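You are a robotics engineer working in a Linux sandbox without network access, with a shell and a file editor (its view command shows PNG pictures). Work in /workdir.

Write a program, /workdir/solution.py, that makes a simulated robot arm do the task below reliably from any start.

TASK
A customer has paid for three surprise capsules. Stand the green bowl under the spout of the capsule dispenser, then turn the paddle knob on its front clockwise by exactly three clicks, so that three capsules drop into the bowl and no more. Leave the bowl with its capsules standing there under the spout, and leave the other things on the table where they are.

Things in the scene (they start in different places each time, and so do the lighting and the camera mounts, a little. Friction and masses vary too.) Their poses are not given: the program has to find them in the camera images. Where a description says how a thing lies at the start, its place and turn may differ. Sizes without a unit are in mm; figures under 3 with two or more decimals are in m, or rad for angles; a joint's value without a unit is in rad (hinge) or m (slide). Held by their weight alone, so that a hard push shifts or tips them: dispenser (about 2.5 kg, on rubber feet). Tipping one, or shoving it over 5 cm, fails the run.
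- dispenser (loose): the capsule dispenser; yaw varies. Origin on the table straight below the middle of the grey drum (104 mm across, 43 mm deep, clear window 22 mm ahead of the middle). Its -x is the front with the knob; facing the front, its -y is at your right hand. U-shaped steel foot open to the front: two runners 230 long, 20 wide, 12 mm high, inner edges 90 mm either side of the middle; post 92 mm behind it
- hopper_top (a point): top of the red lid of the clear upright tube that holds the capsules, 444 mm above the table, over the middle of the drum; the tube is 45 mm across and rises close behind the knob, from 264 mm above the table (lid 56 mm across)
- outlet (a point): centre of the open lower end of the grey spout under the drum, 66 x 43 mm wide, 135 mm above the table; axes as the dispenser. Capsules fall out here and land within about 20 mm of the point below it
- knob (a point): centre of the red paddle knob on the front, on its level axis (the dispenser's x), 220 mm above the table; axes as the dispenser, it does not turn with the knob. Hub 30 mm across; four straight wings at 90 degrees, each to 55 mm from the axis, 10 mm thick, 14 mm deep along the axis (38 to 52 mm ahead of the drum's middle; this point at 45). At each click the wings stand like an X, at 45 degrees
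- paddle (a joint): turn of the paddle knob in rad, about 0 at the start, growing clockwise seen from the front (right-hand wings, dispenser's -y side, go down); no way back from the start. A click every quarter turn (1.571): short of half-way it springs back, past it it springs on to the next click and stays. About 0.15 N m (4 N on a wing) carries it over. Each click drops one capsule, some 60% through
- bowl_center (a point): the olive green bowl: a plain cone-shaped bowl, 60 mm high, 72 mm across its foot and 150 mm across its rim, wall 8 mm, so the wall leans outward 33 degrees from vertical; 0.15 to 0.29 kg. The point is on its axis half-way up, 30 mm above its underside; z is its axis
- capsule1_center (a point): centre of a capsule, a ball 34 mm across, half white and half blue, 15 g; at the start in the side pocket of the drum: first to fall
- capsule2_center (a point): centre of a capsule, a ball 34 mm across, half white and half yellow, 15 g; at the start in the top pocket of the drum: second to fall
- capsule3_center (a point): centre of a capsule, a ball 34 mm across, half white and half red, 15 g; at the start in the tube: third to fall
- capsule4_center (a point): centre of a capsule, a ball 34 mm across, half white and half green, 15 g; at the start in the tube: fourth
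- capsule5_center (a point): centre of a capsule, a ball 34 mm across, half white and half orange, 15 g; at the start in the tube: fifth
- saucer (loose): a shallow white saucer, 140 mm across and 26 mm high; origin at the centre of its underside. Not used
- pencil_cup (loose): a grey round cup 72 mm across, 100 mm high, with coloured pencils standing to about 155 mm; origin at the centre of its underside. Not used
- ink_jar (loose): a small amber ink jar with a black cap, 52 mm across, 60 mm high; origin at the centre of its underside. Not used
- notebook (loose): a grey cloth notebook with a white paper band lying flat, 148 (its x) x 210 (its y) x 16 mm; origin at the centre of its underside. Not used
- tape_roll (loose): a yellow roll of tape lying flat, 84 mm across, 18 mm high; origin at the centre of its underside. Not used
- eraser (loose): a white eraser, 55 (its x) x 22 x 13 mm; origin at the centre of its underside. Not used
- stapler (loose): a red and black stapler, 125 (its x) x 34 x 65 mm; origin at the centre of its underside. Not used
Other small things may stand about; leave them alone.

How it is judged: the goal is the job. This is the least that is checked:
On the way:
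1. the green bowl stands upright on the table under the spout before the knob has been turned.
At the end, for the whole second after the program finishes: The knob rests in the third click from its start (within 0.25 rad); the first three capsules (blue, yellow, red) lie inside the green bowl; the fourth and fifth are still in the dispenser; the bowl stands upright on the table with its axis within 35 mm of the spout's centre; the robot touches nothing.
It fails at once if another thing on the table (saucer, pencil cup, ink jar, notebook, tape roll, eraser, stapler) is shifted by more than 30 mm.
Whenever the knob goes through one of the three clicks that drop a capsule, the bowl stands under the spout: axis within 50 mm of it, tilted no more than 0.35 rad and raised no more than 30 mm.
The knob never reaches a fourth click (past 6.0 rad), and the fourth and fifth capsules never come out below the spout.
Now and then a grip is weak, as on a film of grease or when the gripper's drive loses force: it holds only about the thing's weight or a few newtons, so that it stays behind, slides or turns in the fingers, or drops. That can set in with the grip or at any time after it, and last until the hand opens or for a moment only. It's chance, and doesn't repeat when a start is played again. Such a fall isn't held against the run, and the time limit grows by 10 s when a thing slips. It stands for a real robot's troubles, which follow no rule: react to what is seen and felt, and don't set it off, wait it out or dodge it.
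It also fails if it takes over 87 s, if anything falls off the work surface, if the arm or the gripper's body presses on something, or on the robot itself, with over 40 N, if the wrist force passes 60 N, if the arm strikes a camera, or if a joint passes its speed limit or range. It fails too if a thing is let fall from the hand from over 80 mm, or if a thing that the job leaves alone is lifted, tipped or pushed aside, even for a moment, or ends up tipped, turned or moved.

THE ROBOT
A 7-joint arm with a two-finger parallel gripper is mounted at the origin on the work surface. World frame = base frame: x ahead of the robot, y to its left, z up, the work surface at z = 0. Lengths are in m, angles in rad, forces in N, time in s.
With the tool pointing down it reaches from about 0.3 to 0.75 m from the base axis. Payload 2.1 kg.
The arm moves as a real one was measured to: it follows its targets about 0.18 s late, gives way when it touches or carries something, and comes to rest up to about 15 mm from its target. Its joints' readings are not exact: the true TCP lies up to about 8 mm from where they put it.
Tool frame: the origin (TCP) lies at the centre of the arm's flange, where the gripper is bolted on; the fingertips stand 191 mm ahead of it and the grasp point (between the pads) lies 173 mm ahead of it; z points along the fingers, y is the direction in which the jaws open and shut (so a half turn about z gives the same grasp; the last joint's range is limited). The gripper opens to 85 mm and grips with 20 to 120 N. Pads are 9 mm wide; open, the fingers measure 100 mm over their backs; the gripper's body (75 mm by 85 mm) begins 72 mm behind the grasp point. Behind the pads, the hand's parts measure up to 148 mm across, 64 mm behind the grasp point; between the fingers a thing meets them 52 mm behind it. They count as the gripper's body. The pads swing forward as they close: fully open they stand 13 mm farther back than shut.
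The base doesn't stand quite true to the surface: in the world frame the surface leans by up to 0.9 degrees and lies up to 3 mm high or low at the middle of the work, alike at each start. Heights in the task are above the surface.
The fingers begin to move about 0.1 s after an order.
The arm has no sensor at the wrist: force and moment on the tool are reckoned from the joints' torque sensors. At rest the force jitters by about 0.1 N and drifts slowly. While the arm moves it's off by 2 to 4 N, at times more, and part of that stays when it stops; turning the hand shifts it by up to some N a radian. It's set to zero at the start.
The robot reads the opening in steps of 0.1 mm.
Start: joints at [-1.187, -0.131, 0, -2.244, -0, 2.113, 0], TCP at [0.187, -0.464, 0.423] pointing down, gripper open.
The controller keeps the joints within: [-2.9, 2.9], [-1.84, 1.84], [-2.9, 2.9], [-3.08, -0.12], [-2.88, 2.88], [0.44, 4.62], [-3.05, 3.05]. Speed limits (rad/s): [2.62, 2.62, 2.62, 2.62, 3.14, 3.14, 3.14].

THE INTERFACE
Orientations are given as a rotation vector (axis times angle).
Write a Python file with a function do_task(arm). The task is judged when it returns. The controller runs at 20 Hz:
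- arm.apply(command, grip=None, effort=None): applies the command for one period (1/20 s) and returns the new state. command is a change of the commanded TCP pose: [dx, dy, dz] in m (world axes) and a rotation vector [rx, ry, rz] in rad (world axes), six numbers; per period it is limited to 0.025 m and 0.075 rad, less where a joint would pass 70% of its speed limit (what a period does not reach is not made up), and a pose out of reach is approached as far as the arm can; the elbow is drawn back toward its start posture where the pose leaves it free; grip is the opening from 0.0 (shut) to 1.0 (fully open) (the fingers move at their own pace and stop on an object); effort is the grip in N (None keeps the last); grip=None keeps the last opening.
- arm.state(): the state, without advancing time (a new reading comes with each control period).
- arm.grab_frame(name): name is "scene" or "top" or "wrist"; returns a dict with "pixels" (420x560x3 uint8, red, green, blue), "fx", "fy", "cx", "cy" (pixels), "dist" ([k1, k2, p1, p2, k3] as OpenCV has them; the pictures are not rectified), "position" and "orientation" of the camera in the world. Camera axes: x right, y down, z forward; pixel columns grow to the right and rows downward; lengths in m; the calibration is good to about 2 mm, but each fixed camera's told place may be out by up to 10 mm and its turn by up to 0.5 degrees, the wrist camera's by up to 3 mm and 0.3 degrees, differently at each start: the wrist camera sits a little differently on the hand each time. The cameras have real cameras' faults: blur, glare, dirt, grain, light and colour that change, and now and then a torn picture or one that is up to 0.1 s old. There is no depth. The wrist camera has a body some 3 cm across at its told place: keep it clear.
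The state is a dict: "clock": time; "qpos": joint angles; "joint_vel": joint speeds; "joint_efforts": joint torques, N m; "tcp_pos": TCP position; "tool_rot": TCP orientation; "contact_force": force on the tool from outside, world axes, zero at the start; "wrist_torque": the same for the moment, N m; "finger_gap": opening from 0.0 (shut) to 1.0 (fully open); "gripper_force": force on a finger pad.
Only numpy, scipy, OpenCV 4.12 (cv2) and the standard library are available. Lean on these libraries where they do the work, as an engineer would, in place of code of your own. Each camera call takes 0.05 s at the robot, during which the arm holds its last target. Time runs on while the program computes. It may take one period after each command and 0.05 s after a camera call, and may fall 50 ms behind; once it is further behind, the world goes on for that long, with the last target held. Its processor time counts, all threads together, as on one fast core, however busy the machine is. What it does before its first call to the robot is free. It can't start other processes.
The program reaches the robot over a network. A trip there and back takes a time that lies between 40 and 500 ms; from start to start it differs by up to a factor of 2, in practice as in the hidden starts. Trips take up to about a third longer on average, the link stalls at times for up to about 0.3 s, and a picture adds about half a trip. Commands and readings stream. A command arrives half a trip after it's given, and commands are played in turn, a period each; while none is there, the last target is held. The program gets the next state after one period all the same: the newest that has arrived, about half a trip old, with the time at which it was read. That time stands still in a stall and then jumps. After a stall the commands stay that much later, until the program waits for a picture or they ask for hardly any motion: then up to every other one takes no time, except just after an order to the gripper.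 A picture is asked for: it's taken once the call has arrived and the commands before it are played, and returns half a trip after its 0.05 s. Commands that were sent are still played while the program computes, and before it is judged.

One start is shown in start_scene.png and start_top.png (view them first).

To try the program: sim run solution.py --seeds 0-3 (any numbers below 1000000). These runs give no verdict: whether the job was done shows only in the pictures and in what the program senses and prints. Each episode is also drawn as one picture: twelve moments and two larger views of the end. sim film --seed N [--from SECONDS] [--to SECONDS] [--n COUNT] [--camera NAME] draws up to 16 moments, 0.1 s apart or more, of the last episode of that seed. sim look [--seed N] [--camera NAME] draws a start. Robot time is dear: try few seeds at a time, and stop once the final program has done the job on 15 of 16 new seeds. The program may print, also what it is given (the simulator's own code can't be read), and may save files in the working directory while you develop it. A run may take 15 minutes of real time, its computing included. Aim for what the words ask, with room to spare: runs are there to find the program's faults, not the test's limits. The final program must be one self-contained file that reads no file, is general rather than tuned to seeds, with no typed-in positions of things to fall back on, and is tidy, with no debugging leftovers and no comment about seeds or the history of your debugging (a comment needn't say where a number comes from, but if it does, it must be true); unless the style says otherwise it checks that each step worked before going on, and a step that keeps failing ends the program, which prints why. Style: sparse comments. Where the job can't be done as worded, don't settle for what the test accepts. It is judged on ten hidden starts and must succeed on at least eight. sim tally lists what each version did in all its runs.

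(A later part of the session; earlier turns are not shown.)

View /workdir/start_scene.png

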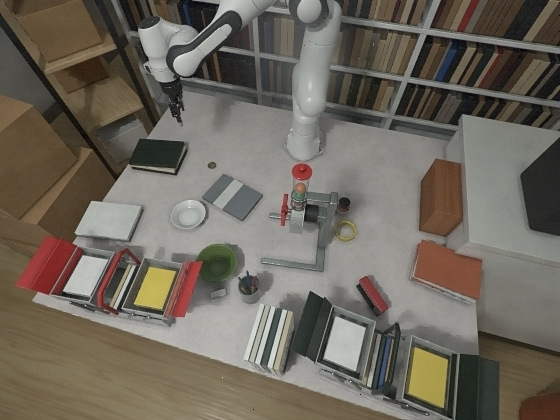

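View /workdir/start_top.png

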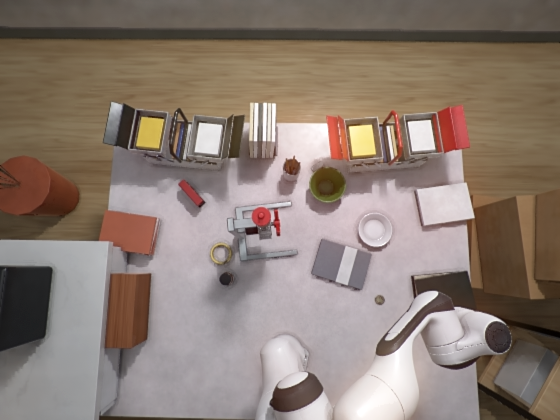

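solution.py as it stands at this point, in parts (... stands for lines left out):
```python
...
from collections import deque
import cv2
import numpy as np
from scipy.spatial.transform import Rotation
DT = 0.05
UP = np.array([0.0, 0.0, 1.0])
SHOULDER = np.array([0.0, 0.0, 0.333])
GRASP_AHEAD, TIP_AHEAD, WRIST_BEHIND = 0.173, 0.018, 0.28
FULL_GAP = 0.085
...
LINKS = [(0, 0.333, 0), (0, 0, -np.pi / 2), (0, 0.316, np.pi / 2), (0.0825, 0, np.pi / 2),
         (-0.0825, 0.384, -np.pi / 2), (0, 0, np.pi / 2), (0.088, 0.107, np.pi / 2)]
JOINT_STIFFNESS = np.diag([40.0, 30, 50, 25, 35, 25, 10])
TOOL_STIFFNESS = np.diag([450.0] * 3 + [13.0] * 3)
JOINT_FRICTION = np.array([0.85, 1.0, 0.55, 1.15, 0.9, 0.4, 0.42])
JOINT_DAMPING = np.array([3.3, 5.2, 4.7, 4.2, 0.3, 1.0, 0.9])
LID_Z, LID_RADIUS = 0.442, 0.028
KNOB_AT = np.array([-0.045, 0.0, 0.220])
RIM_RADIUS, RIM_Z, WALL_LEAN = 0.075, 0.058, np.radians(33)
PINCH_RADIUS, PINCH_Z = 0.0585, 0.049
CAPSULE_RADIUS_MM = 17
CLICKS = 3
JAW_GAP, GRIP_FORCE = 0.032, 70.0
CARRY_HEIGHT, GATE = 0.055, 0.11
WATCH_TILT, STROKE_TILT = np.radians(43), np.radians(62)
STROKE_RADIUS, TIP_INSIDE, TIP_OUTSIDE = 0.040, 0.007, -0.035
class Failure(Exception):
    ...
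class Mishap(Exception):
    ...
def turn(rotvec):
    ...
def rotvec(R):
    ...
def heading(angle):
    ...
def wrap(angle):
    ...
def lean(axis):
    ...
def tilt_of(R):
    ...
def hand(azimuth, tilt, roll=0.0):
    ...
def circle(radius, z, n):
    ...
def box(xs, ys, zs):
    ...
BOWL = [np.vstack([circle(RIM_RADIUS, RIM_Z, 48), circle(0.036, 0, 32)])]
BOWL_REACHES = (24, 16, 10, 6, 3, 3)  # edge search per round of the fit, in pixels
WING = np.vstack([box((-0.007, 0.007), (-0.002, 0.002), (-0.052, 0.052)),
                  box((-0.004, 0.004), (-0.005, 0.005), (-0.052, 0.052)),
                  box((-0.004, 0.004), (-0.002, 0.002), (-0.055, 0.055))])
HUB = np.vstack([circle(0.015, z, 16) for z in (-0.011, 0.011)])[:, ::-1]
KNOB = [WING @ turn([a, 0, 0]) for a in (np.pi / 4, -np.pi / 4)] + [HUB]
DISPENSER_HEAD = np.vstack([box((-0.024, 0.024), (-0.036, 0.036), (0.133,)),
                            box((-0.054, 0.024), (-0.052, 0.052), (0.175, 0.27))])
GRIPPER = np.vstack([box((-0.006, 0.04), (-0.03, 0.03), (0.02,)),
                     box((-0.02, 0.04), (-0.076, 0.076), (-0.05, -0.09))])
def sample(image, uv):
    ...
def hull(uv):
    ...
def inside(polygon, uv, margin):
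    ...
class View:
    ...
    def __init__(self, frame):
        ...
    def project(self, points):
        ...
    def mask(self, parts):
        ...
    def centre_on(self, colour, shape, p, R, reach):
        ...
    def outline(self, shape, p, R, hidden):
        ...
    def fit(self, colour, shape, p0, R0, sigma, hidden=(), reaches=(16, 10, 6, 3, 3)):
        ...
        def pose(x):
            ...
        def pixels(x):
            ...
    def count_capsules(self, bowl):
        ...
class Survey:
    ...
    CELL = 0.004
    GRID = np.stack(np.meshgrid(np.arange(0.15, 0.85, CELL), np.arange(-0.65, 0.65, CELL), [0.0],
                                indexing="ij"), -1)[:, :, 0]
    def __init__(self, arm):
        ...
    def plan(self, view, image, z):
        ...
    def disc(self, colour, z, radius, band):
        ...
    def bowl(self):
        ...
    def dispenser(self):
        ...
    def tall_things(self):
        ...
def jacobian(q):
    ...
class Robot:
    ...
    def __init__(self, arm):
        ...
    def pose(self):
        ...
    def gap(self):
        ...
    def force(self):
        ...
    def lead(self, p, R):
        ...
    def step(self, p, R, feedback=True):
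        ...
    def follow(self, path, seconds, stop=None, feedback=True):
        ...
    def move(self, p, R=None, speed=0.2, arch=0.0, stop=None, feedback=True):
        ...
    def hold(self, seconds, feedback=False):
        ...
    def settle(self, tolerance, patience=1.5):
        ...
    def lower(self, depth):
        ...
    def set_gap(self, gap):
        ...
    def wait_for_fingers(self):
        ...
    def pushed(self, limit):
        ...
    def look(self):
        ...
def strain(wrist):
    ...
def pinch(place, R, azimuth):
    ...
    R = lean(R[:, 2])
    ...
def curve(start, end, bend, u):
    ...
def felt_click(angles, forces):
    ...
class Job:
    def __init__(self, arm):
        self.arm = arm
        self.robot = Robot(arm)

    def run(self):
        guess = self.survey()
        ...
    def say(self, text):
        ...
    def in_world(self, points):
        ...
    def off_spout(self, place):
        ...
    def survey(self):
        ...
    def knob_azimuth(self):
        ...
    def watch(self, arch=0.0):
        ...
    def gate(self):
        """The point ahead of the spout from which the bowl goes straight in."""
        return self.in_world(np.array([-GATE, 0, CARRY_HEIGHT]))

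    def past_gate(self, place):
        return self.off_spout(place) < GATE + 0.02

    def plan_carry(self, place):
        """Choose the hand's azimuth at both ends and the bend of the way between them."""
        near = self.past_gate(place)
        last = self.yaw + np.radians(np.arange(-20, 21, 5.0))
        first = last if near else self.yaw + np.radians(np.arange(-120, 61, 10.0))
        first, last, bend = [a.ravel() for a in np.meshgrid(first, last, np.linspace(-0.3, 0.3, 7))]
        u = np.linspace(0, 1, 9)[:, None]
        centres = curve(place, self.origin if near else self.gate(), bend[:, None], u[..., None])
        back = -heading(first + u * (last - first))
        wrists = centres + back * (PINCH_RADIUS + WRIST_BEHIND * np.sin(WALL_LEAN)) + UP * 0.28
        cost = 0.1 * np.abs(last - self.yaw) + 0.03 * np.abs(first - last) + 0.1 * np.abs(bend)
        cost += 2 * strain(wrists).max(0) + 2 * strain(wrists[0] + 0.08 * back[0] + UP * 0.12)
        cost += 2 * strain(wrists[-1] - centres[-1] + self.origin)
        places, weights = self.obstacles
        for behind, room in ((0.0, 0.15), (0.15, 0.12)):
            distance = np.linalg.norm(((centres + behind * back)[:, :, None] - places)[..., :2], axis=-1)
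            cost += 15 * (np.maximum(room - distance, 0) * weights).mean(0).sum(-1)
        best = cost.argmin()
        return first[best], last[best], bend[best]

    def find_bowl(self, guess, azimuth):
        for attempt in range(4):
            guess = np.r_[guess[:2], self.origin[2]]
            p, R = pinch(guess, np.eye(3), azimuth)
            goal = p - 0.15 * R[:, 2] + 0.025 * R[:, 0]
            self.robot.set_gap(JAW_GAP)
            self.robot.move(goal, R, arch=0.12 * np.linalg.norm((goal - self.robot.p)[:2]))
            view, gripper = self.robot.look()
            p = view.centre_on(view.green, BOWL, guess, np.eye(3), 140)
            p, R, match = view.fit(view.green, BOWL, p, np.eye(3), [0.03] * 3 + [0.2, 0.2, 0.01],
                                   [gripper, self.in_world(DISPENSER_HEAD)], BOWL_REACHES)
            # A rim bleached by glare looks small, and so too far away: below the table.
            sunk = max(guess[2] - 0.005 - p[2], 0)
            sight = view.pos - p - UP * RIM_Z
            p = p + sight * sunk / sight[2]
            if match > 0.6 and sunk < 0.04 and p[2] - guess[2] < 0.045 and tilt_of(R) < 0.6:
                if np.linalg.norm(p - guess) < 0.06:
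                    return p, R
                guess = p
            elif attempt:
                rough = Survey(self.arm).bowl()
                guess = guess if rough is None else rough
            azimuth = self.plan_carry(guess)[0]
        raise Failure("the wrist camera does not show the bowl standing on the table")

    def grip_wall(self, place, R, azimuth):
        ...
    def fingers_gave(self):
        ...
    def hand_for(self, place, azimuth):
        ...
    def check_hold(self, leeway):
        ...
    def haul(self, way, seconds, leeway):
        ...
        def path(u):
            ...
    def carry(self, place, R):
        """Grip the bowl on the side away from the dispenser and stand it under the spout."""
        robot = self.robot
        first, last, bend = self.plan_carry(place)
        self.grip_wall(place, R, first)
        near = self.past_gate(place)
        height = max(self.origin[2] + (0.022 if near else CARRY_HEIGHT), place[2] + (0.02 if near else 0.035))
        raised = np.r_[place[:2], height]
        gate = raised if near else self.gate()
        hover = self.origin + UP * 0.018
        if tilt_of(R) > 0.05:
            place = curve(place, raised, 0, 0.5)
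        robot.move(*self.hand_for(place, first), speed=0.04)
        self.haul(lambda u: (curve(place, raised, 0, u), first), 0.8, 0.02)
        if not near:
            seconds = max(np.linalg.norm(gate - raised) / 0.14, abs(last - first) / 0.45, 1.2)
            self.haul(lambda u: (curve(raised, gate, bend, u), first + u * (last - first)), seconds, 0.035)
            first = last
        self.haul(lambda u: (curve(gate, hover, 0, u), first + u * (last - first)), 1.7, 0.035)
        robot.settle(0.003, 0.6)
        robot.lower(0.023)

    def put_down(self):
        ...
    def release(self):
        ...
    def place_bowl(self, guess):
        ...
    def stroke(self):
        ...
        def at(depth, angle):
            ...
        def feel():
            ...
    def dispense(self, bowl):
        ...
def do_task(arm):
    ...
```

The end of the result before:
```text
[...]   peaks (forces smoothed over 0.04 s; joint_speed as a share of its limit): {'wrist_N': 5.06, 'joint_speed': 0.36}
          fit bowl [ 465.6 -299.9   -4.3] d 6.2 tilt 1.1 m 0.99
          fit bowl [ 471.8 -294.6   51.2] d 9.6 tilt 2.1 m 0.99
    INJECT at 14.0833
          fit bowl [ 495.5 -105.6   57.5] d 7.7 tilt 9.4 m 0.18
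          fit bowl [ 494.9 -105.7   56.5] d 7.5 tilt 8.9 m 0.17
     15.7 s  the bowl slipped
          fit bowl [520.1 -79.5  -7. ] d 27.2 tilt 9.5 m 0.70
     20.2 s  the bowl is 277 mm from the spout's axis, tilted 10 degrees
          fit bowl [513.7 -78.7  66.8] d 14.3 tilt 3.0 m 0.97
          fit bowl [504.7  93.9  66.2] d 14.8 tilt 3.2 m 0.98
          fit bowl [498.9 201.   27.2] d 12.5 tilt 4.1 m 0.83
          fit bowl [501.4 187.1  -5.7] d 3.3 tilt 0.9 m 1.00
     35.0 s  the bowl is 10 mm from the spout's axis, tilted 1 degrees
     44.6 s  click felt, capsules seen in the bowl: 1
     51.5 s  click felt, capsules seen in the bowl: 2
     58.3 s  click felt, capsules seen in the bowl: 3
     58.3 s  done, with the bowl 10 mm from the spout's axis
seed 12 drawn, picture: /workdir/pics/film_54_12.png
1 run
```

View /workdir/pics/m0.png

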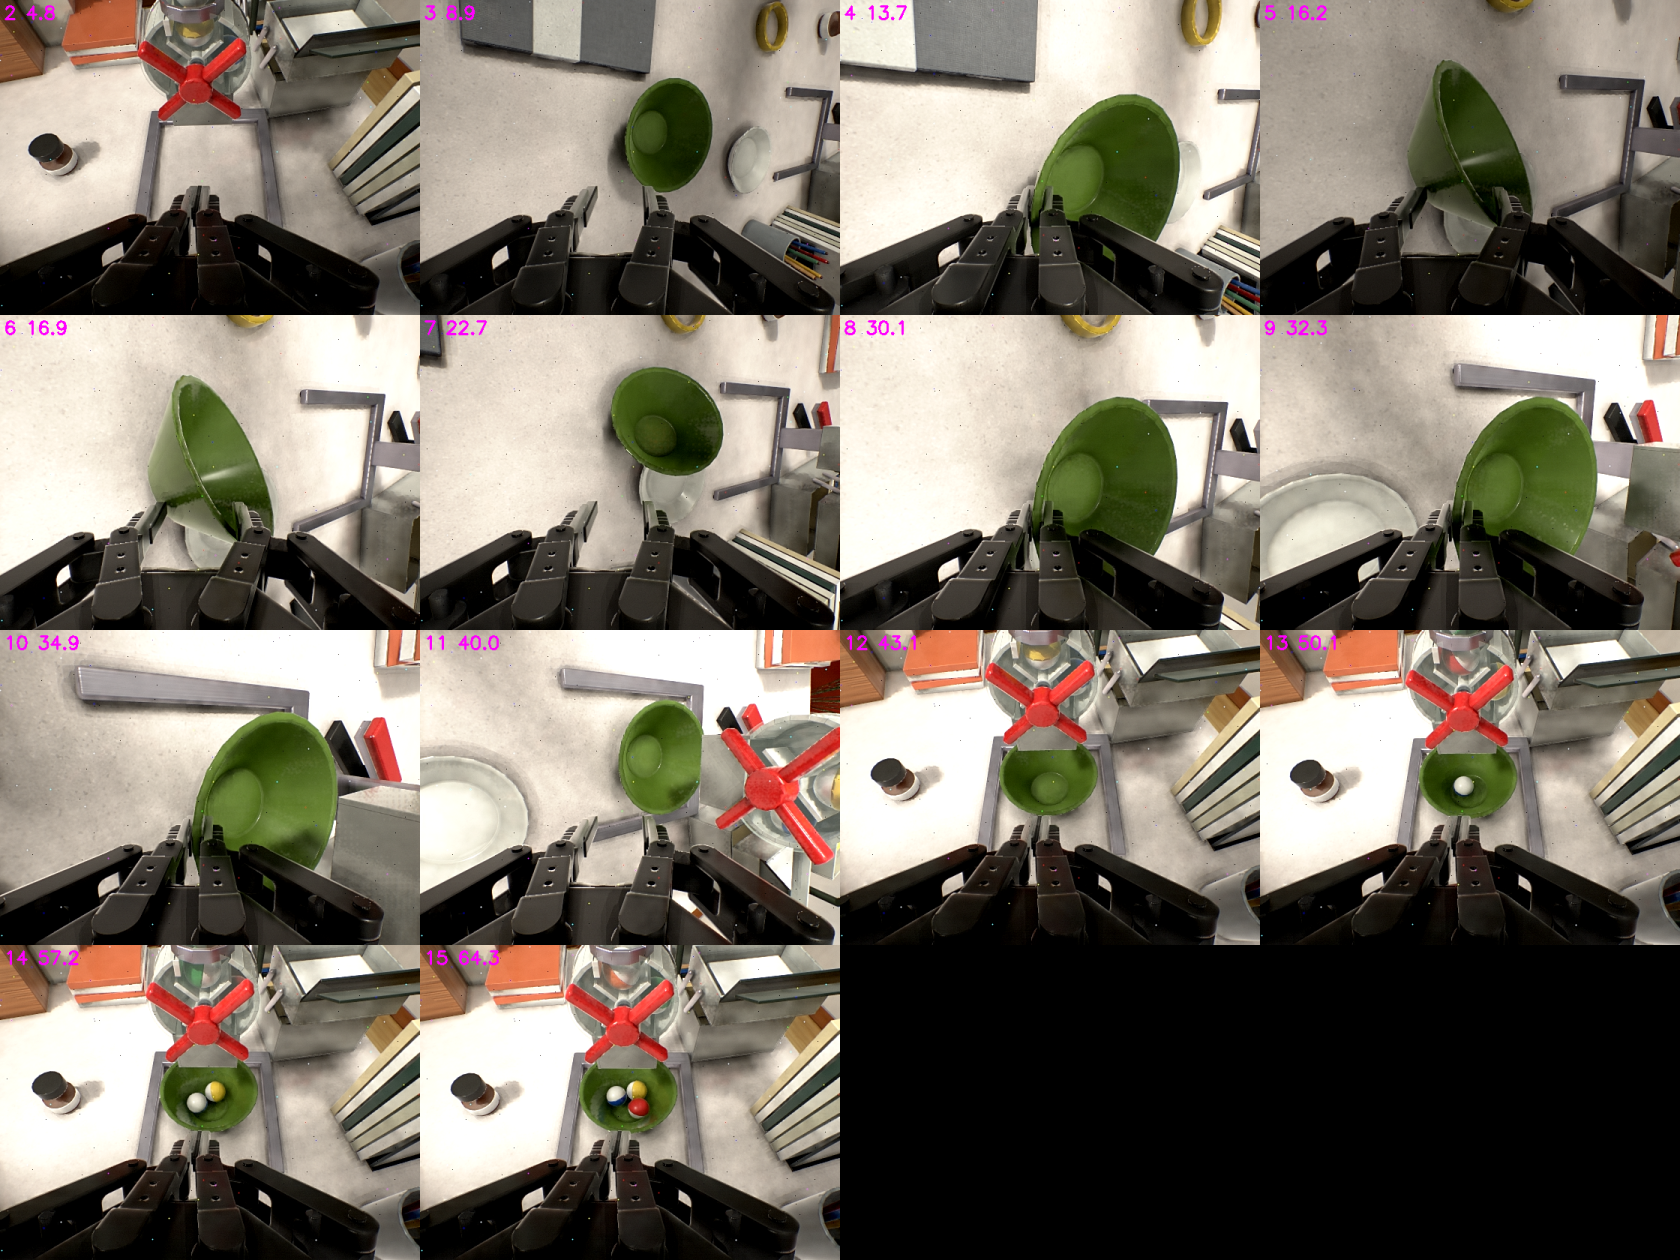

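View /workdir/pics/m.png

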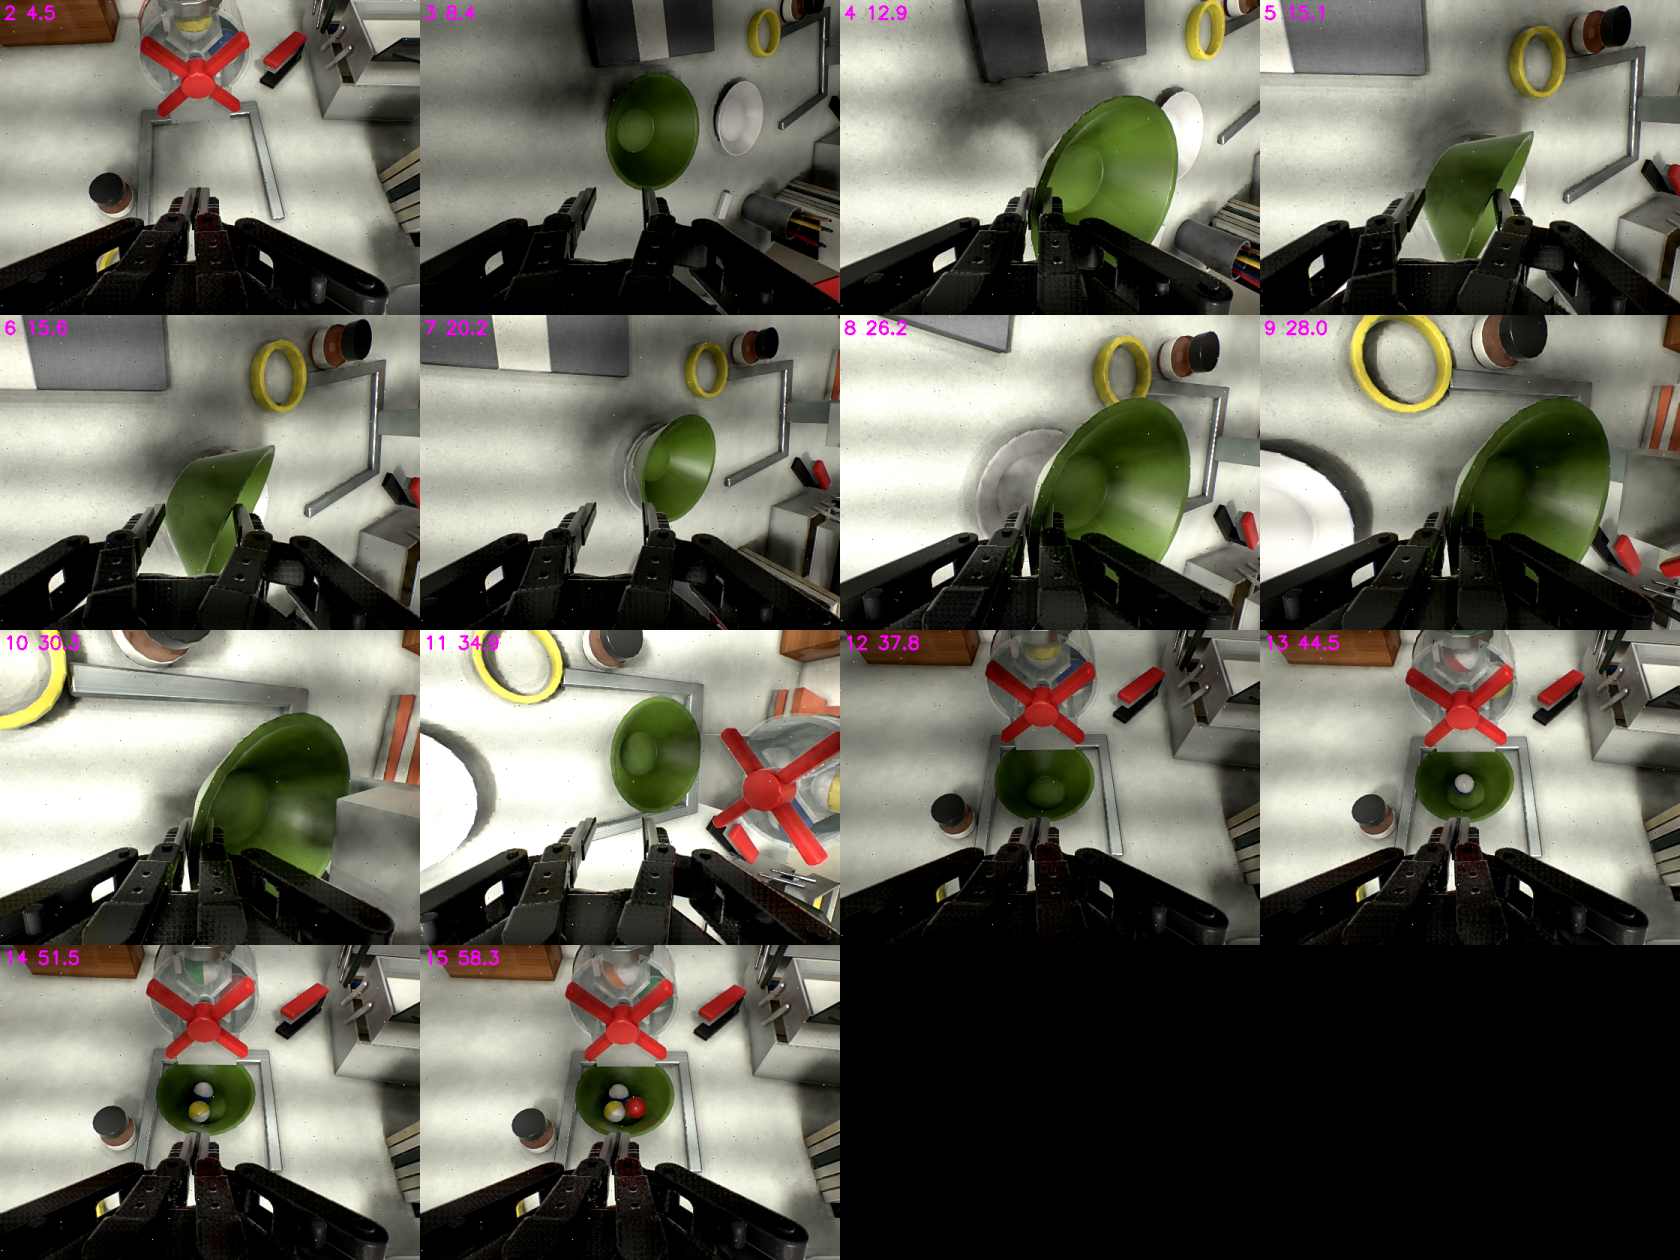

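```bash
cd /workdir; python3 - <<'E'
s=open('solution.py').read()
def rep(a,b):
    global s
    assert s.count(a)==1,a
    s=s.replace(a,b)
rep("def plan_carry(self, place):","def plan_carry(self, place, axis=UP):")
rep("""        places, weights = self.obstacles
""","""        cost += 3 * np.maximum(back[0] @ axis - 0.22, 0)  # a leaning bowl is not gripped on its low side
        places, weights = self.obstacles
""")
rep("""        first, last, bend = self.plan_carry(place)
        self.grip""","""        first, last, bend = self.plan_carry(place, R[:, 2])
        self.grip""")
rep("tilt_of(R) < 0.6:","tilt_of(R) < 0.7:")
rep("""        self.robot = Robot(arm)
""","""        self.robot = Robot(arm)
        self.origin = self.yaw = self.obstacles = None
        self.held = self.held_gap = self.blocked = None
""")
open('solution.py','w').write(s)
E
cat solution.py; python3 -m pyflakes solution.py 2>&1 | head -5; awk 'length>115' solution.py
```

```text
"""Stand the green bowl under the capsule dispenser and turn its knob by three clicks."""
from collections import deque

import cv2
import numpy as np
from scipy.spatial.transform import Rotation

DT = 0.05
UP = np.array([0.0, 0.0, 1.0])
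SHOULDER = np.array([0.0, 0.0, 0.333])
GRASP_AHEAD, TIP_AHEAD, WRIST_BEHIND = 0.173, 0.018, 0.28
FULL_GAP = 0.085
# Modified Denavit-Hartenberg rows (a, d, alpha), and a rough model of how the arm gives way.
LINKS = [(0, 0.333, 0), (0, 0, -np.pi / 2), (0, 0.316, np.pi / 2), (0.0825, 0, np.pi / 2),
         (-0.0825, 0.384, -np.pi / 2), (0, 0, np.pi / 2), (0.088, 0.107, np.pi / 2)]
JOINT_STIFFNESS = np.diag([40.0, 30, 50, 25, 35, 25, 10])
TOOL_STIFFNESS = np.diag([450.0] * 3 + [13.0] * 3)
JOINT_FRICTION = np.array([0.85, 1.0, 0.55, 1.15, 0.9, 0.4, 0.42])
JOINT_DAMPING = np.array([3.3, 5.2, 4.7, 4.2, 0.3, 1.0, 0.9])

LID_Z, LID_RADIUS = 0.442, 0.028
KNOB_AT = np.array([-0.045, 0.0, 0.220])
RIM_RADIUS, RIM_Z, WALL_LEAN = 0.075, 0.058, np.radians(33)
PINCH_RADIUS, PINCH_Z = 0.0585, 0.049
CAPSULE_RADIUS_MM = 17
CLICKS = 3

JAW_GAP, GRIP_FORCE = 0.032, 70.0
CARRY_HEIGHT, GATE = 0.055, 0.11
WATCH_TILT, STROKE_TILT = np.radians(43), np.radians(62)
STROKE_RADIUS, TIP_INSIDE, TIP_OUTSIDE = 0.040, 0.007, -0.035


class Failure(Exception):
    """Ends the program."""


class Mishap(Exception):
    """Ends one try at carrying the bowl."""


def turn(rotvec):
    return Rotation.from_rotvec(rotvec).as_matrix()


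def rotvec(R):
    return Rotation.from_matrix(R).as_rotvec()


def heading(angle):
    return np.stack([np.cos(angle), np.sin(angle), np.zeros_like(angle)], -1)


def wrap(angle):
    return (angle + np.pi) % (2 * np.pi) - np.pi


def lean(axis):
    """The shortest rotation from the vertical to this direction."""
    return Rotation.align_vectors([axis], [UP])[0].as_matrix()


def tilt_of(R):
    return np.arccos(np.clip(R[2, 2], -1, 1))


def hand(azimuth, tilt, roll=0.0):
    """Fingers pointing along the azimuth, tilted from straight down; camera on top at no roll."""
    return turn(UP * azimuth) @ turn([0, -tilt, 0]) @ np.diag([-1.0, 1, -1]) @ turn(UP * roll)


def circle(radius, z, n):
    return radius * heading(np.linspace(0, 2 * np.pi, n, endpoint=False)) + UP * z


def box(xs, ys, zs):
    return np.array([[x, y, z] for x in xs for y in ys for z in zs])


# Shapes are lists of convex parts, each given by its corners.
BOWL = [np.vstack([circle(RIM_RADIUS, RIM_Z, 48), circle(0.036, 0, 32)])]
BOWL_REACHES = (24, 16, 10, 6, 3, 3)  # edge search per round of the fit, in pixels
WING = np.vstack([box((-0.007, 0.007), (-0.002, 0.002), (-0.052, 0.052)),
                  box((-0.004, 0.004), (-0.005, 0.005), (-0.052, 0.052)),
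                  box((-0.004, 0.004), (-0.002, 0.002), (-0.055, 0.055))])
HUB = np.vstack([circle(0.015, z, 16) for z in (-0.011, 0.011)])[:, ::-1]
KNOB = [WING @ turn([a, 0, 0]) for a in (np.pi / 4, -np.pi / 4)] + [HUB]
DISPENSER_HEAD = np.vstack([box((-0.024, 0.024), (-0.036, 0.036), (0.133,)),
                            box((-0.054, 0.024), (-0.052, 0.052), (0.175, 0.27))])
GRIPPER = np.vstack([box((-0.006, 0.04), (-0.03, 0.03), (0.02,)),
                     box((-0.02, 0.04), (-0.076, 0.076), (-0.05, -0.09))])


# ---------------------------------------------------------------- vision

def sample(image, uv):
    grid = np.asarray(uv, np.float32)
    return cv2.remap(image, grid, None, cv2.INTER_LINEAR, borderMode=cv2.BORDER_REPLICATE)


def hull(uv):
    return cv2.convexHull(uv.astype(np.float32), returnPoints=False).ravel()


def inside(polygon, uv, margin):
    edge = np.roll(polygon, -1, 0) - polygon
    normal = np.c_[edge[:, 1], -edge[:, 0]] / np.linalg.norm(edge, axis=1)[:, None]
    return (((uv[:, None] - polygon) * normal).sum(-1) < margin).all(1)


class View:
    """A picture with its calibration and its colour maps."""

    def __init__(self, frame):
        self.pos = np.array(frame["position"], float)
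        self.R = turn(frame["orientation"])
        self.focal = np.array([frame["fx"], frame["fy"]])
        self.centre = np.array([frame["cx"], frame["cy"]])
        self.dist = np.array(frame["dist"], float)
        image = cv2.GaussianBlur(cv2.medianBlur(frame["pixels"], 3).astype(np.float32), (0, 0), 0.7)
        self.size = np.array(image.shape[1::-1])
        pixels = image[::6, ::6].reshape(-1, 3)
        light = pixels.mean(1)
        grey = (pixels.max(1) < 250) & (np.ptp(pixels, axis=1) < 0.3 * light) & (light > 90)
        if grey.sum() > 100:
            cast = np.median(pixels[grey] / light[grey, None], 0)
            image = np.where(image > 250, image, image / cast).astype(np.float32)
        self.image = image
        r, g, b = cv2.split(image)
        self.light = (r + g + b) / 3 + 20
        self.red = r - np.maximum(g, b)
        self.green = np.maximum(np.minimum(g - (r + b) / 2, 2 * (g - r)), 0)

    def project(self, points):
        q = (points - self.pos) @ self.R
        depth = np.maximum(q[..., 2], 1e-3)
        x, y = q[..., 0] / depth, q[..., 1] / depth
        r2 = np.minimum(x * x + y * y, 1.6)
        k1, k2, p1, p2, k3 = self.dist
        radial = 1 + r2 * (k1 + r2 * (k2 + r2 * k3))
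        u = x * radial + 2 * p1 * x * y + p2 * (r2 + 2 * x * x)
        v = y * radial + 2 * p2 * x * y + p1 * (r2 + 2 * y * y)
        return np.stack([u, v], -1) * self.focal + self.centre

    def mask(self, parts):
        mask = np.zeros(self.size[::-1], np.uint8)
        for part in parts:
            uv = self.project(part)
            cv2.fillConvexPoly(mask, np.round(uv[hull(uv)]).astype(np.int32), 1)
        return mask

    def centre_on(self, colour, shape, p, R, reach):
        """Shift a shape across the line of sight to where the colour matches it best."""
        mask = self.mask([part @ R.T + p for part in shape])[::2, ::2]
        if not mask.any():
            return p
        band = cv2.dilate(mask, np.ones((9, 9))) - mask
        n = reach // 2
        image = cv2.copyMakeBorder((colour / self.light)[::2, ::2], n, n, n, n, cv2.BORDER_CONSTANT)
        template = (mask / mask.sum() - band / band.sum()).astype(np.float32)
        best = cv2.minMaxLoc(cv2.matchTemplate(image, template, cv2.TM_CCORR))[3]
        shift = 2 * (np.array(best) - n) / self.focal * ((p - self.pos) @ self.R[:, 2])
        return p + self.R[:, :2] @ shift

    def outline(self, shape, p, R, hidden):
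        """Visible silhouette points of a shape, in its own frame, and their image normals."""
        corners = [self.project(part @ R.T + p) for part in shape]
        hulls = [hull(uv) for uv in corners]
        points, normals = [], []
        for k, (part, uv, h) in enumerate(zip(shape, corners, hulls)):
            h = np.r_[h, h[0]]
            edge = np.diff(uv[h], axis=0)
            length = np.linalg.norm(edge, axis=1)
            run = np.r_[0, np.cumsum(length)]
            t = np.linspace(0, run[-1], int(np.clip(run[-1] / 2.5, 20, 200)), endpoint=False)
            i = np.searchsorted(run, t, "right") - 1
            along = ((t - run[i]) / length[i])[:, None]
            pts = part[h[i]] * (1 - along) + part[h[i + 1]] * along
            at = self.project(pts @ R.T + p)
            seen = (at > 4).all(1) & (at < self.size - 5).all(1)
            for polygon in hidden + [corners[j][hulls[j]] for j in range(len(shape)) if j != k]:
                seen &= ~inside(polygon, at, 2)
            points.append(pts[seen])
            normals.append((np.c_[edge[i, 1], -edge[i, 0]] / length[i, None])[seen])
        return np.vstack(points), np.vstack(normals)

    def fit(self, colour, shape, p0, R0, sigma, hidden=(), reaches=(16, 10, 6, 3, 3)):
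        """Fit a silhouette to a colour's edges; returns the pose and the share of it that matches."""
        hidden = [uv[hull(uv)] for uv in map(self.project, hidden)]
        sigma = np.r_[sigma, 0.3]
        x = np.zeros(7)  # shift, turn, and the edges' bias in pixels

        def pose(x):
            return p0 + x[:3], turn(x[3:6]) @ R0

        def pixels(x):
            p, R = pose(x)
            return self.project(points @ R.T + p) + x[6] * normals

        for reach in reaches:
            points, normals = self.outline(shape, *pose(x), hidden)
            if len(points) < 25:
                return p0, R0, 0.0
            uv = pixels(x)
            t = np.arange(-reach - 1, reach + 1.1, 0.5)
            profile = sample(colour, uv[:, None] + t[:, None] * normals[:, None])
            drop, t = profile[:, :-4] - profile[:, 4:], t[2:-2]
            best = (drop * (1 - 0.3 * (t / reach) ** 2)).argmax(1)
            edges = uv + t[best, None] * normals
            strength = drop.max(1)
            weight = np.clip(strength / max(0.5 * np.percentile(strength, 70), 4), 0, 1)
            for _ in range(4):
                uv = pixels(x)
                miss = ((uv - edges) * normals).sum(1)
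                J = np.stack([((pixels(x + d) - uv) * normals).sum(1) for d in np.eye(7) * 1e-5], 1) / 1e-5
                w = weight ** 2 / (1 + (miss / max(reach / 4, 0.8)) ** 2) / 4
                x = x - np.linalg.solve(J.T @ (J * w[:, None]) + np.diag(sigma ** -2.0),
                                        J.T @ (w * miss) + x / sigma ** 2)
        return *pose(x), np.mean((np.abs(miss) < 1.8) & (weight > 0.4))

    def count_capsules(self, bowl):
        """Count capsule-sized circles with edges on opposite sides, on the floor of the bowl."""
        centre = bowl + UP * 0.026
        millimetres = np.mgrid[-72:73, -72:73].transpose(1, 2, 0)
        plane = centre + 0.001 * millimetres @ lean(self.pos - centre)[:, :2].T
        patch = cv2.GaussianBlur(np.log(sample(self.image, self.project(plane)) + 15), (0, 0), 1)
        down, right = cv2.Sobel(patch, -1, 0, 1) / 8, cv2.Sobel(patch, -1, 1, 0) / 8
        score = 0.0
        for u in circle(1, 0, 32)[:16, :2]:
            radial = np.linalg.norm(down * u[0] + right * u[1], axis=-1)
            across = np.linalg.norm(down * u[1] - right * u[0], axis=-1)
            vote = cv2.dilate(np.maximum(radial - 1.5 * across, 0) / (radial + 0.06), np.ones((3, 3)))
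            offset = np.round(CAPSULE_RADIUS_MM * u).astype(int)
            score = score + np.sqrt(np.roll(vote, offset, (0, 1)) * np.roll(vote, -offset, (0, 1))) / 16
        score *= np.linalg.norm(millimetres, axis=-1) < 52
        count = 0
        while score.max() > 0.39:
            cv2.circle(score, cv2.minMaxLoc(score)[3], 24, 0, -1)
            count += 1
        return count


class Survey:
    """Rough places of things, from the two fixed cameras."""
    CELL = 0.004
    GRID = np.stack(np.meshgrid(np.arange(0.15, 0.85, CELL), np.arange(-0.65, 0.65, CELL), [0.0],
                                indexing="ij"), -1)[:, :, 0]

    def __init__(self, arm):
        self.views = [View(arm.grab_frame(name)) for name in ("top", "scene")]

    def plan(self, view, image, z):
        return sample(image, view.project(self.GRID + UP * z))

    def disc(self, colour, z, radius, band):
        n = int((radius + band) / self.CELL) + 3
        distance = np.hypot(*np.mgrid[-n:n + 1, -n:n + 1]) * self.CELL
        core = distance < 0.9 * radius
        around = (distance > 1.1 * radius) & (distance < 1.1 * radius + band)
        kernel = core / core.sum() - around / around.sum()
        score = 1.0
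        for view in self.views:
            contrast = cv2.filter2D(self.plan(view, getattr(view, colour) / view.light, z), -1, kernel)
            score = score * (np.maximum(cv2.dilate(contrast, np.ones((3, 3))), 0) + 0.01)
        score = np.sqrt(cv2.GaussianBlur(score, (0, 0), 1))
        return self.GRID[np.unravel_index(score.argmax(), score.shape)].copy(), score.max()

    def bowl(self):
        place, score = self.disc("green", 0.055, 0.072, 0.02)
        return place if score > 0.04 else None

    def dispenser(self):
        place, score = self.disc("red", LID_Z, LID_RADIUS, 0.012)
        if score < 0.15:
            return None
        cross = np.array([KNOB_AT + [0, a, s * a] for a in np.linspace(-0.035, 0.035, 11) for s in (1, -1)])
        yaws = np.radians(np.arange(0, 360, 3))
        points = np.array([cross @ turn(UP * yaw).T for yaw in yaws]) + place
        redness = sum(sample(v.red / v.light, v.project(points)).mean(1) for v in self.views)
        return place, wrap(yaws[redness.argmax()])

    def tall_things(self):
        """Places and weights of dark spots on which both cameras agree well above the table."""
        offsets = np.round(circle(0.06 / self.CELL, 0, 12)[:, :2]).astype(int)
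        score = 1.0
        for view in self.views:
            light = self.plan(view, np.log(view.image.min(2) + 20), 0.09)
            around = np.sort([np.roll(cv2.blur(light, (5, 5)), o, (0, 1)) for o in offsets], 0)[3]
            contrast = around - cv2.GaussianBlur(light, (0, 0), 3.5)
            score = score * np.maximum(cv2.dilate(contrast, np.ones((3, 3))), 0)
        score = cv2.GaussianBlur(np.sqrt(score), (3, 3), 0)
        peaks = (score == cv2.dilate(score, np.ones((15, 15)))) & (score > 0.35)
        return self.GRID[peaks], np.clip((score[peaks] - 0.35) / 0.2, 0, 1) ** 2


# ---------------------------------------------------------------- motion

def jacobian(q):
    T, frames = np.eye(4), []
    for (a, d, alpha), angle in zip(LINKS, q):
        c, s, ca, sa = np.cos(angle), np.sin(angle), np.cos(alpha), np.sin(alpha)
        T = T @ [[c, -s, 0, a], [s * ca, c * ca, -sa, -d * sa], [s * sa, c * sa, ca, d * ca], [0, 0, 0, 1]]
        frames.append(T[:3])
    axes, origins = np.array(frames)[:, :, 2], np.array(frames)[:, :, 3]
    return np.c_[np.cross(axes, origins[-1] - origins), axes].T


class Robot:
    """Moves the grasp point, leading it against joint friction and trimming away what error is left."""

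    def __init__(self, arm):
        self.arm = arm
        self.state = arm.state()
        self.p, self.R = self.pose()
        self.sent = (np.array(self.state["tcp_pos"]), self.R)
        self.trim = np.zeros(6)
        self.sliding = np.zeros(7)
        self.history = deque([(self.p, self.R)] * 12, maxlen=12)
        self.grip = 1.0

    def pose(self):
        R = turn(self.state["tool_rot"])
        return self.state["tcp_pos"] + GRASP_AHEAD * R[:, 2], R

    @property
    def gap(self):
        return self.state["finger_gap"] * FULL_GAP

    @property
    def force(self):
        return np.array(self.state["contact_force"])

    def lead(self, p, R):
        """The TCP offset that overcomes the joints' friction on the way to this target."""
        J = jacobian(self.state["qpos"])
        twist = np.r_[p - self.p - GRASP_AHEAD * (R - self.R)[:, 2], rotvec(R @ self.R.T)]
        dq = J.T @ np.linalg.solve(J @ J.T + 1e-3 * np.eye(6), twist)
        self.sliding = np.clip(self.sliding + np.clip(dq / 0.002, -0.7, 0.7), -1, 1)
        torque = JOINT_FRICTION * self.sliding + JOINT_DAMPING * dq / DT
        return J @ np.linalg.solve(JOINT_STIFFNESS + J.T @ TOOL_STIFFNESS @ J, torque)
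< truncated lines 341-432 >
...----------------------------------- the job

def strain(wrist):
    """How far a wrist position lies outside the range in which the arm is at ease."""
    reach = np.linalg.norm(wrist - SHOULDER, axis=-1)
    return np.maximum(0.36 - reach, 0) + np.maximum(reach - 0.72, 0)


def pinch(place, R, azimuth):
    """The hand's pose on the bowl's wall, fingers along the wall and pointing to the azimuth."""
    R = lean(R[:, 2])
    return (place + R @ (UP * PINCH_Z - PINCH_RADIUS * heading(azimuth)),
            R @ hand(azimuth, WALL_LEAN, -np.pi / 2))


def curve(start, end, bend, u):
    side = np.cross(UP, end - start)
    return start + u * (end - start) + 4 * u * (1 - u) * bend * side


def felt_click(angles, forces):
    """Whether the wing resisted up to near its half-way point and the fingers then got past it."""
    pushing = (angles < 45) & (angles > 15)
    free = (angles > 70) | (angles < -3)
    if not pushing.any() or angles[-1] > 3:
        return False
    return (forces[pushing].mean(0) - forces[free].mean(0)) @ [0, 0.3, 0.95] > 1.5


class Job:
    def __init__(self, arm):
        self.arm = arm
        self.robot = Robot(arm)
        self.origin = self.yaw = self.obstacles = None
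        self.held = self.held_gap = self.blocked = None

    def run(self):
        guess = self.survey()
        self.watch(arch=0.03)
        self.dispense(self.place_bowl(guess))

    def say(self, text):
        print(f"{self.robot.state['clock']:5.1f} s  {text}")

    def in_world(self, points):
        return points @ turn(UP * self.yaw).T + self.origin

    def off_spout(self, place):
        return np.linalg.norm((place - self.origin)[:2])

    def survey(self):
        """Locate the dispenser and the tall things roughly, and return the bowl's place."""
        for _ in range(4):
            survey = Survey(self.arm)
            bowl, dispenser = survey.bowl(), survey.dispenser()
            if bowl is not None and dispenser is not None:
                break
        else:
            raise Failure("the fixed cameras do not show both the bowl and the dispenser")
        self.origin, self.yaw = dispenser
        places, weights = survey.tall_things()
        other = ((np.linalg.norm(places - bowl, axis=1) > 0.095)
                 & (np.linalg.norm(places - self.origin, axis=1) > 0.12))
        self.obstacles = places[other], weights[other]
        return bowl

    def knob_azimuth(self):
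        """As square to the knob as the arm's reach allows."""
        options = self.yaw + np.radians(np.arange(-12, 36))
        cost = 0.1 * np.abs(options - self.yaw)
        for back in (0.30, 0.35):
            cost += strain(self.origin + UP * 0.38 - back * heading(options))
        return options[cost.argmin()]

    def watch(self, arch=0.0):
        """Go to where the wrist camera sees the knob and the place under the spout, and locate the knob."""
        azimuth, knob = self.knob_azimuth(), self.in_world(KNOB_AT)
        self.robot.set_gap(0)
        self.robot.move(knob - 0.114 * heading(azimuth), hand(azimuth, WATCH_TILT), speed=0.25, arch=arch)
        for offset in (0, 0.3, -0.3, 0):
            view, gripper = self.robot.look()
            R = turn(UP * (self.yaw + offset))
            p = view.centre_on(view.red, KNOB, knob, R, 70)
            p, R, match = view.fit(view.red, KNOB, p, R, [0.02] * 3 + [0.03, 0.03, 0.12], [gripper])
            if match > 0.65 and np.linalg.norm(p - knob) < 0.05 and tilt_of(R) < 0.2:
                break
        else:
            raise Failure("the wrist camera does not show the knob resting in a click")
        self.yaw += wrap(np.arctan2(R[1, 0], R[0, 0]) - self.yaw)
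        self.origin = p - turn(UP * self.yaw) @ KNOB_AT
        return view

    # ------------------------------------------------------------ the bowl

    def gate(self):
        """The point ahead of the spout from which the bowl goes straight in."""
        return self.in_world(np.array([-GATE, 0, CARRY_HEIGHT]))

    def past_gate(self, place):
        return self.off_spout(place) < GATE + 0.02

    def plan_carry(self, place, axis=UP):
        """Choose the hand's azimuth at both ends and the bend of the way between them."""
        near = self.past_gate(place)
        last = self.yaw + np.radians(np.arange(-20, 21, 5.0))
        first = last if near else self.yaw + np.radians(np.arange(-120, 61, 10.0))
        first, last, bend = [a.ravel() for a in np.meshgrid(first, last, np.linspace(-0.3, 0.3, 7))]
        u = np.linspace(0, 1, 9)[:, None]
        centres = curve(place, self.origin if near else self.gate(), bend[:, None], u[..., None])
        back = -heading(first + u * (last - first))
        wrists = centres + back * (PINCH_RADIUS + WRIST_BEHIND * np.sin(WALL_LEAN)) + UP * 0.28
        cost = 0.1 * np.abs(last - self.yaw) + 0.03 * np.abs(first - last) + 0.1 * np.abs(bend)
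        cost += 2 * strain(wrists).max(0) + 2 * strain(wrists[0] + 0.08 * back[0] + UP * 0.12)
        cost += 2 * strain(wrists[-1] - centres[-1] + self.origin)
        cost += 3 * np.maximum(back[0] @ axis - 0.22, 0)  # a leaning bowl is not gripped on its low side
        places, weights = self.obstacles
        for behind, room in ((0.0, 0.15), (0.15, 0.12)):
            distance = np.linalg.norm(((centres + behind * back)[:, :, None] - places)[..., :2], axis=-1)
            cost += 15 * (np.maximum(room - distance, 0) * weights).mean(0).sum(-1)
        best = cost.argmin()
        return first[best], last[best], bend[best]

    def find_bowl(self, guess, azimuth):
        for attempt in range(4):
            guess = np.r_[guess[:2], self.origin[2]]
            p, R = pinch(guess, np.eye(3), azimuth)
            goal = p - 0.15 * R[:, 2] + 0.025 * R[:, 0]
            self.robot.set_gap(JAW_GAP)
            self.robot.move(goal, R, arch=0.12 * np.linalg.norm((goal - self.robot.p)[:2]))
            view, gripper = self.robot.look()
            p = view.centre_on(view.green, BOWL, guess, np.eye(3), 140)
            p, R, match = view.fit(view.green, BOWL, p, np.eye(3), [0.03] * 3 + [0.2, 0.2, 0.01],
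                                   [gripper, self.in_world(DISPENSER_HEAD)], BOWL_REACHES)
            # A rim bleached by glare looks small, and so too far away: below the table.
            sunk = max(guess[2] - 0.005 - p[2], 0)
            sight = view.pos - p - UP * RIM_Z
            p = p + sight * sunk / sight[2]
            if match > 0.6 and sunk < 0.04 and p[2] - guess[2] < 0.045 and tilt_of(R) < 0.7:
                if np.linalg.norm(p - guess) < 0.06:
                    return p, R
                guess = p
            elif attempt:
                rough = Survey(self.arm).bowl()
                guess = guess if rough is None else rough
            azimuth = self.plan_carry(guess)[0]
        raise Failure("the wrist camera does not show the bowl standing on the table")

    def grip_wall(self, place, R, azimuth):
        robot = self.robot
        grasp, Q = pinch(place, R, azimuth)
        robot.move(grasp - 0.05 * Q[:, 2], Q)
        robot.settle(0.004, 0.8)
        if not robot.move(grasp, speed=0.06, stop=robot.pushed(10)):
            raise Mishap("the fingers met something on the way to the bowl's wall")
        robot.settle(0.003, 0.6)
        self.blocked = robot.pushed(14)
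        robot.set_gap(0)
        robot.wait_for_fingers()
        if not 0.002 < robot.gap < 0.012:
            raise Mishap("the fingers did not close on the bowl's wall")
        self.held, self.held_gap = (Q.T @ (place - grasp), Q.T @ R), robot.gap

    def fingers_gave(self):
        return abs(self.robot.gap - self.held_gap) > 0.0012

    def hand_for(self, place, azimuth):
        """The hand's pose that holds the bowl upright at this place."""
        offset, R = self.held
        Q = hand(azimuth, WALL_LEAN, -np.pi / 2)
        Q = lean(Q @ R[:, 2]).T @ Q
        return place - Q @ offset, Q

    def check_hold(self, leeway):
        """Look how the bowl sits in the hand. True if it has shifted but can still be carried."""
        for _ in range(2):
            view, gripper = self.robot.look()
            p, Q = self.robot.pose()
            due, due_R = p + Q @ self.held[0], Q @ self.held[1]
            place, R, match = view.fit(view.green, BOWL, due, due_R, [0.008] * 3 + [0.12, 0.12, 0.01],
                                       [gripper], BOWL_REACHES)
            moved = max(np.linalg.norm(place - due), 0.1 * tilt_of(due_R.T @ R))
            if match > 0.5 and moved < leeway and self.robot.gap > 0.0015:
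                # Only half of the rim shows, so a small difference alone may be the fit's own error.
                if moved < 0.016 and not self.fingers_gave():
                    return False
                self.held, self.held_gap = (Q.T @ (place - p), Q.T @ R), self.robot.gap
                return True
        raise Mishap("the bowl slipped")

    def haul(self, way, seconds, leeway):
        """Carry the bowl along way(0..1) -> (place, azimuth); stop and look whenever the fingers give."""
        robot = self.robot
        reached = 0.0

        def path(u):
            nonlocal reached
            reached = resumed + u * (1 - resumed)
            return self.hand_for(*way(reached))

        for _ in range(5):
            resumed = reached
            arrived = robot.follow(path, seconds * np.sqrt(1 - resumed) + DT,
                                   lambda: self.fingers_gave() or self.blocked())
            if not arrived and self.blocked():
                raise Mishap("the bowl or the hand met something")
            if self.check_hold(leeway):
                robot.move(*self.hand_for(*way(reached)), speed=0.05)
            if arrived:
                return
        raise Mishap("the bowl keeps shifting in the fingers")

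    def carry(self, place, R):
        """Grip the bowl on the side away from the dispenser and stand it under the spout."""
        robot = self.robot
        first, last, bend = self.plan_carry(place, R[:, 2])
        self.grip_wall(place, R, first)
        near = self.past_gate(place)
        height = max(self.origin[2] + (0.022 if near else CARRY_HEIGHT), place[2] + (0.02 if near else 0.035))
        raised = np.r_[place[:2], height]
        gate = raised if near else self.gate()
        hover = self.origin + UP * 0.018
        if tilt_of(R) > 0.05:
            place = curve(place, raised, 0, 0.5)
        robot.move(*self.hand_for(place, first), speed=0.04)
        self.haul(lambda u: (curve(place, raised, 0, u), first), 0.8, 0.02)
        if not near:
            seconds = max(np.linalg.norm(gate - raised) / 0.14, abs(last - first) / 0.45, 1.2)
            self.haul(lambda u: (curve(raised, gate, bend, u), first + u * (last - first)), seconds, 0.035)
            first = last
        self.haul(lambda u: (curve(gate, hover, 0, u), first + u * (last - first)), 1.7, 0.035)
        robot.settle(0.003, 0.6)
        robot.lower(0.023)

    def put_down(self):
        """After a mishap, lower whatever is still between the fingers until it stands."""
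        robot = self.robot
        robot.hold(0.3)
        if robot.grip == 0 and robot.gap > 0.0015:
            robot.lower(max(robot.p[2] - self.origin[2] - PINCH_Z, 0))

    def release(self):
        """Let go and back off; returns where the bowl should be and the hand's azimuth."""
        robot = self.robot
        fingers = robot.R[:, 2]
        azimuth = np.arctan2(fingers[1], fingers[0])
        guess = robot.p + PINCH_RADIUS * heading(azimuth)
        robot.set_gap(JAW_GAP)
        robot.wait_for_fingers()
        robot.move(robot.p - 0.06 * fingers, speed=0.09)
        return guess, azimuth

    def place_bowl(self, guess):
        place, R = self.find_bowl(guess, self.plan_carry(guess)[0])
        for _ in range(4):
            try:
                self.carry(place, R)
            except Mishap as mishap:
                self.say(mishap)
                self.put_down()
            place, R = self.find_bowl(*self.release())
            self.say(f"the bowl is {self.off_spout(place) * 1000:.0f} mm from the spout's axis, "
                     f"tilted {np.degrees(tilt_of(R)):.0f} degrees")
            if self.off_spout(place) < 0.016 and tilt_of(R) < 0.12:
                return place
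        raise Failure("the bowl could not be stood under the spout")

    # ------------------------------------------------------------ the knob

    def stroke(self):
        """Sweep the upper right wing down with the shut fingertips. True if a click was felt."""
        robot = self.robot
        R = hand(self.knob_azimuth(), STROKE_TILT)
        frame = turn(UP * self.yaw)
        top, end = np.radians(90), np.radians(-12)
        angles, forces = [], []

        def at(depth, angle):
            tip = KNOB_AT + [depth, -STROKE_RADIUS * np.cos(angle), STROKE_RADIUS * np.sin(angle)]
            return self.in_world(tip) - TIP_AHEAD * R[:, 2]

        def feel():
            p, Q = robot.pose()
            tip = (p + TIP_AHEAD * Q[:, 2] - self.origin) @ frame - KNOB_AT
            angles.append(np.degrees(np.arctan2(tip[2], -tip[1])))
            forces.append(robot.force @ frame)
            return np.linalg.norm(forces[-1] - forces[0]) > 14

        robot.move(at(TIP_OUTSIDE, top), R)
        robot.settle(0.003, 0.8)
        if robot.move(at(TIP_INSIDE, top), speed=0.05, stop=robot.pushed(7)):
            robot.settle(0.003, 0.6)
            if robot.follow(lambda u: (at(TIP_INSIDE, top + u * (end - top)), R), 1.7, feel):
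                robot.follow(lambda u: (robot.p, R), 0.6, feel)
        robot.move(robot.p - (TIP_INSIDE - TIP_OUTSIDE) * frame[:, 0], speed=0.08)
        return felt_click(np.array(angles), np.array(forces))

    def dispense(self, bowl):
        self.watch()
        clicks = 0
        for _ in range(CLICKS + 2):
            if self.off_spout(bowl) > 0.025:
                raise Failure("the dispenser has moved away from over the bowl")
            felt = self.stroke()
            seen = self.watch().count_capsules(bowl)
            if seen != clicks + 1:
                self.robot.move(self.robot.p - UP * 0.06)  # to see farther under the spout
                seen = self.robot.look()[0].count_capsules(bowl)
            self.say(f"click {'felt' if felt else 'not felt'}, capsules seen in the bowl: {seen}")
            # Either sign counts, since a stroke too many cannot be taken back.
            if felt or seen > clicks:
                clicks += 1
            if clicks == CLICKS:
                break
        else:
            raise Failure(f"the knob went through only {clicks} clicks")
        if seen != CLICKS:
            raise Failure(f"the knob went through {CLICKS} clicks, but the bowl shows {seen} capsules")
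        self.say(f"done, with the bowl {self.off_spout(bowl) * 1000:.0f} mm from the spout's axis")


def do_task(arm):
    try:
        Job(arm).run()
    except Failure as failure:
        print(f"Stopped: {failure}.")
```

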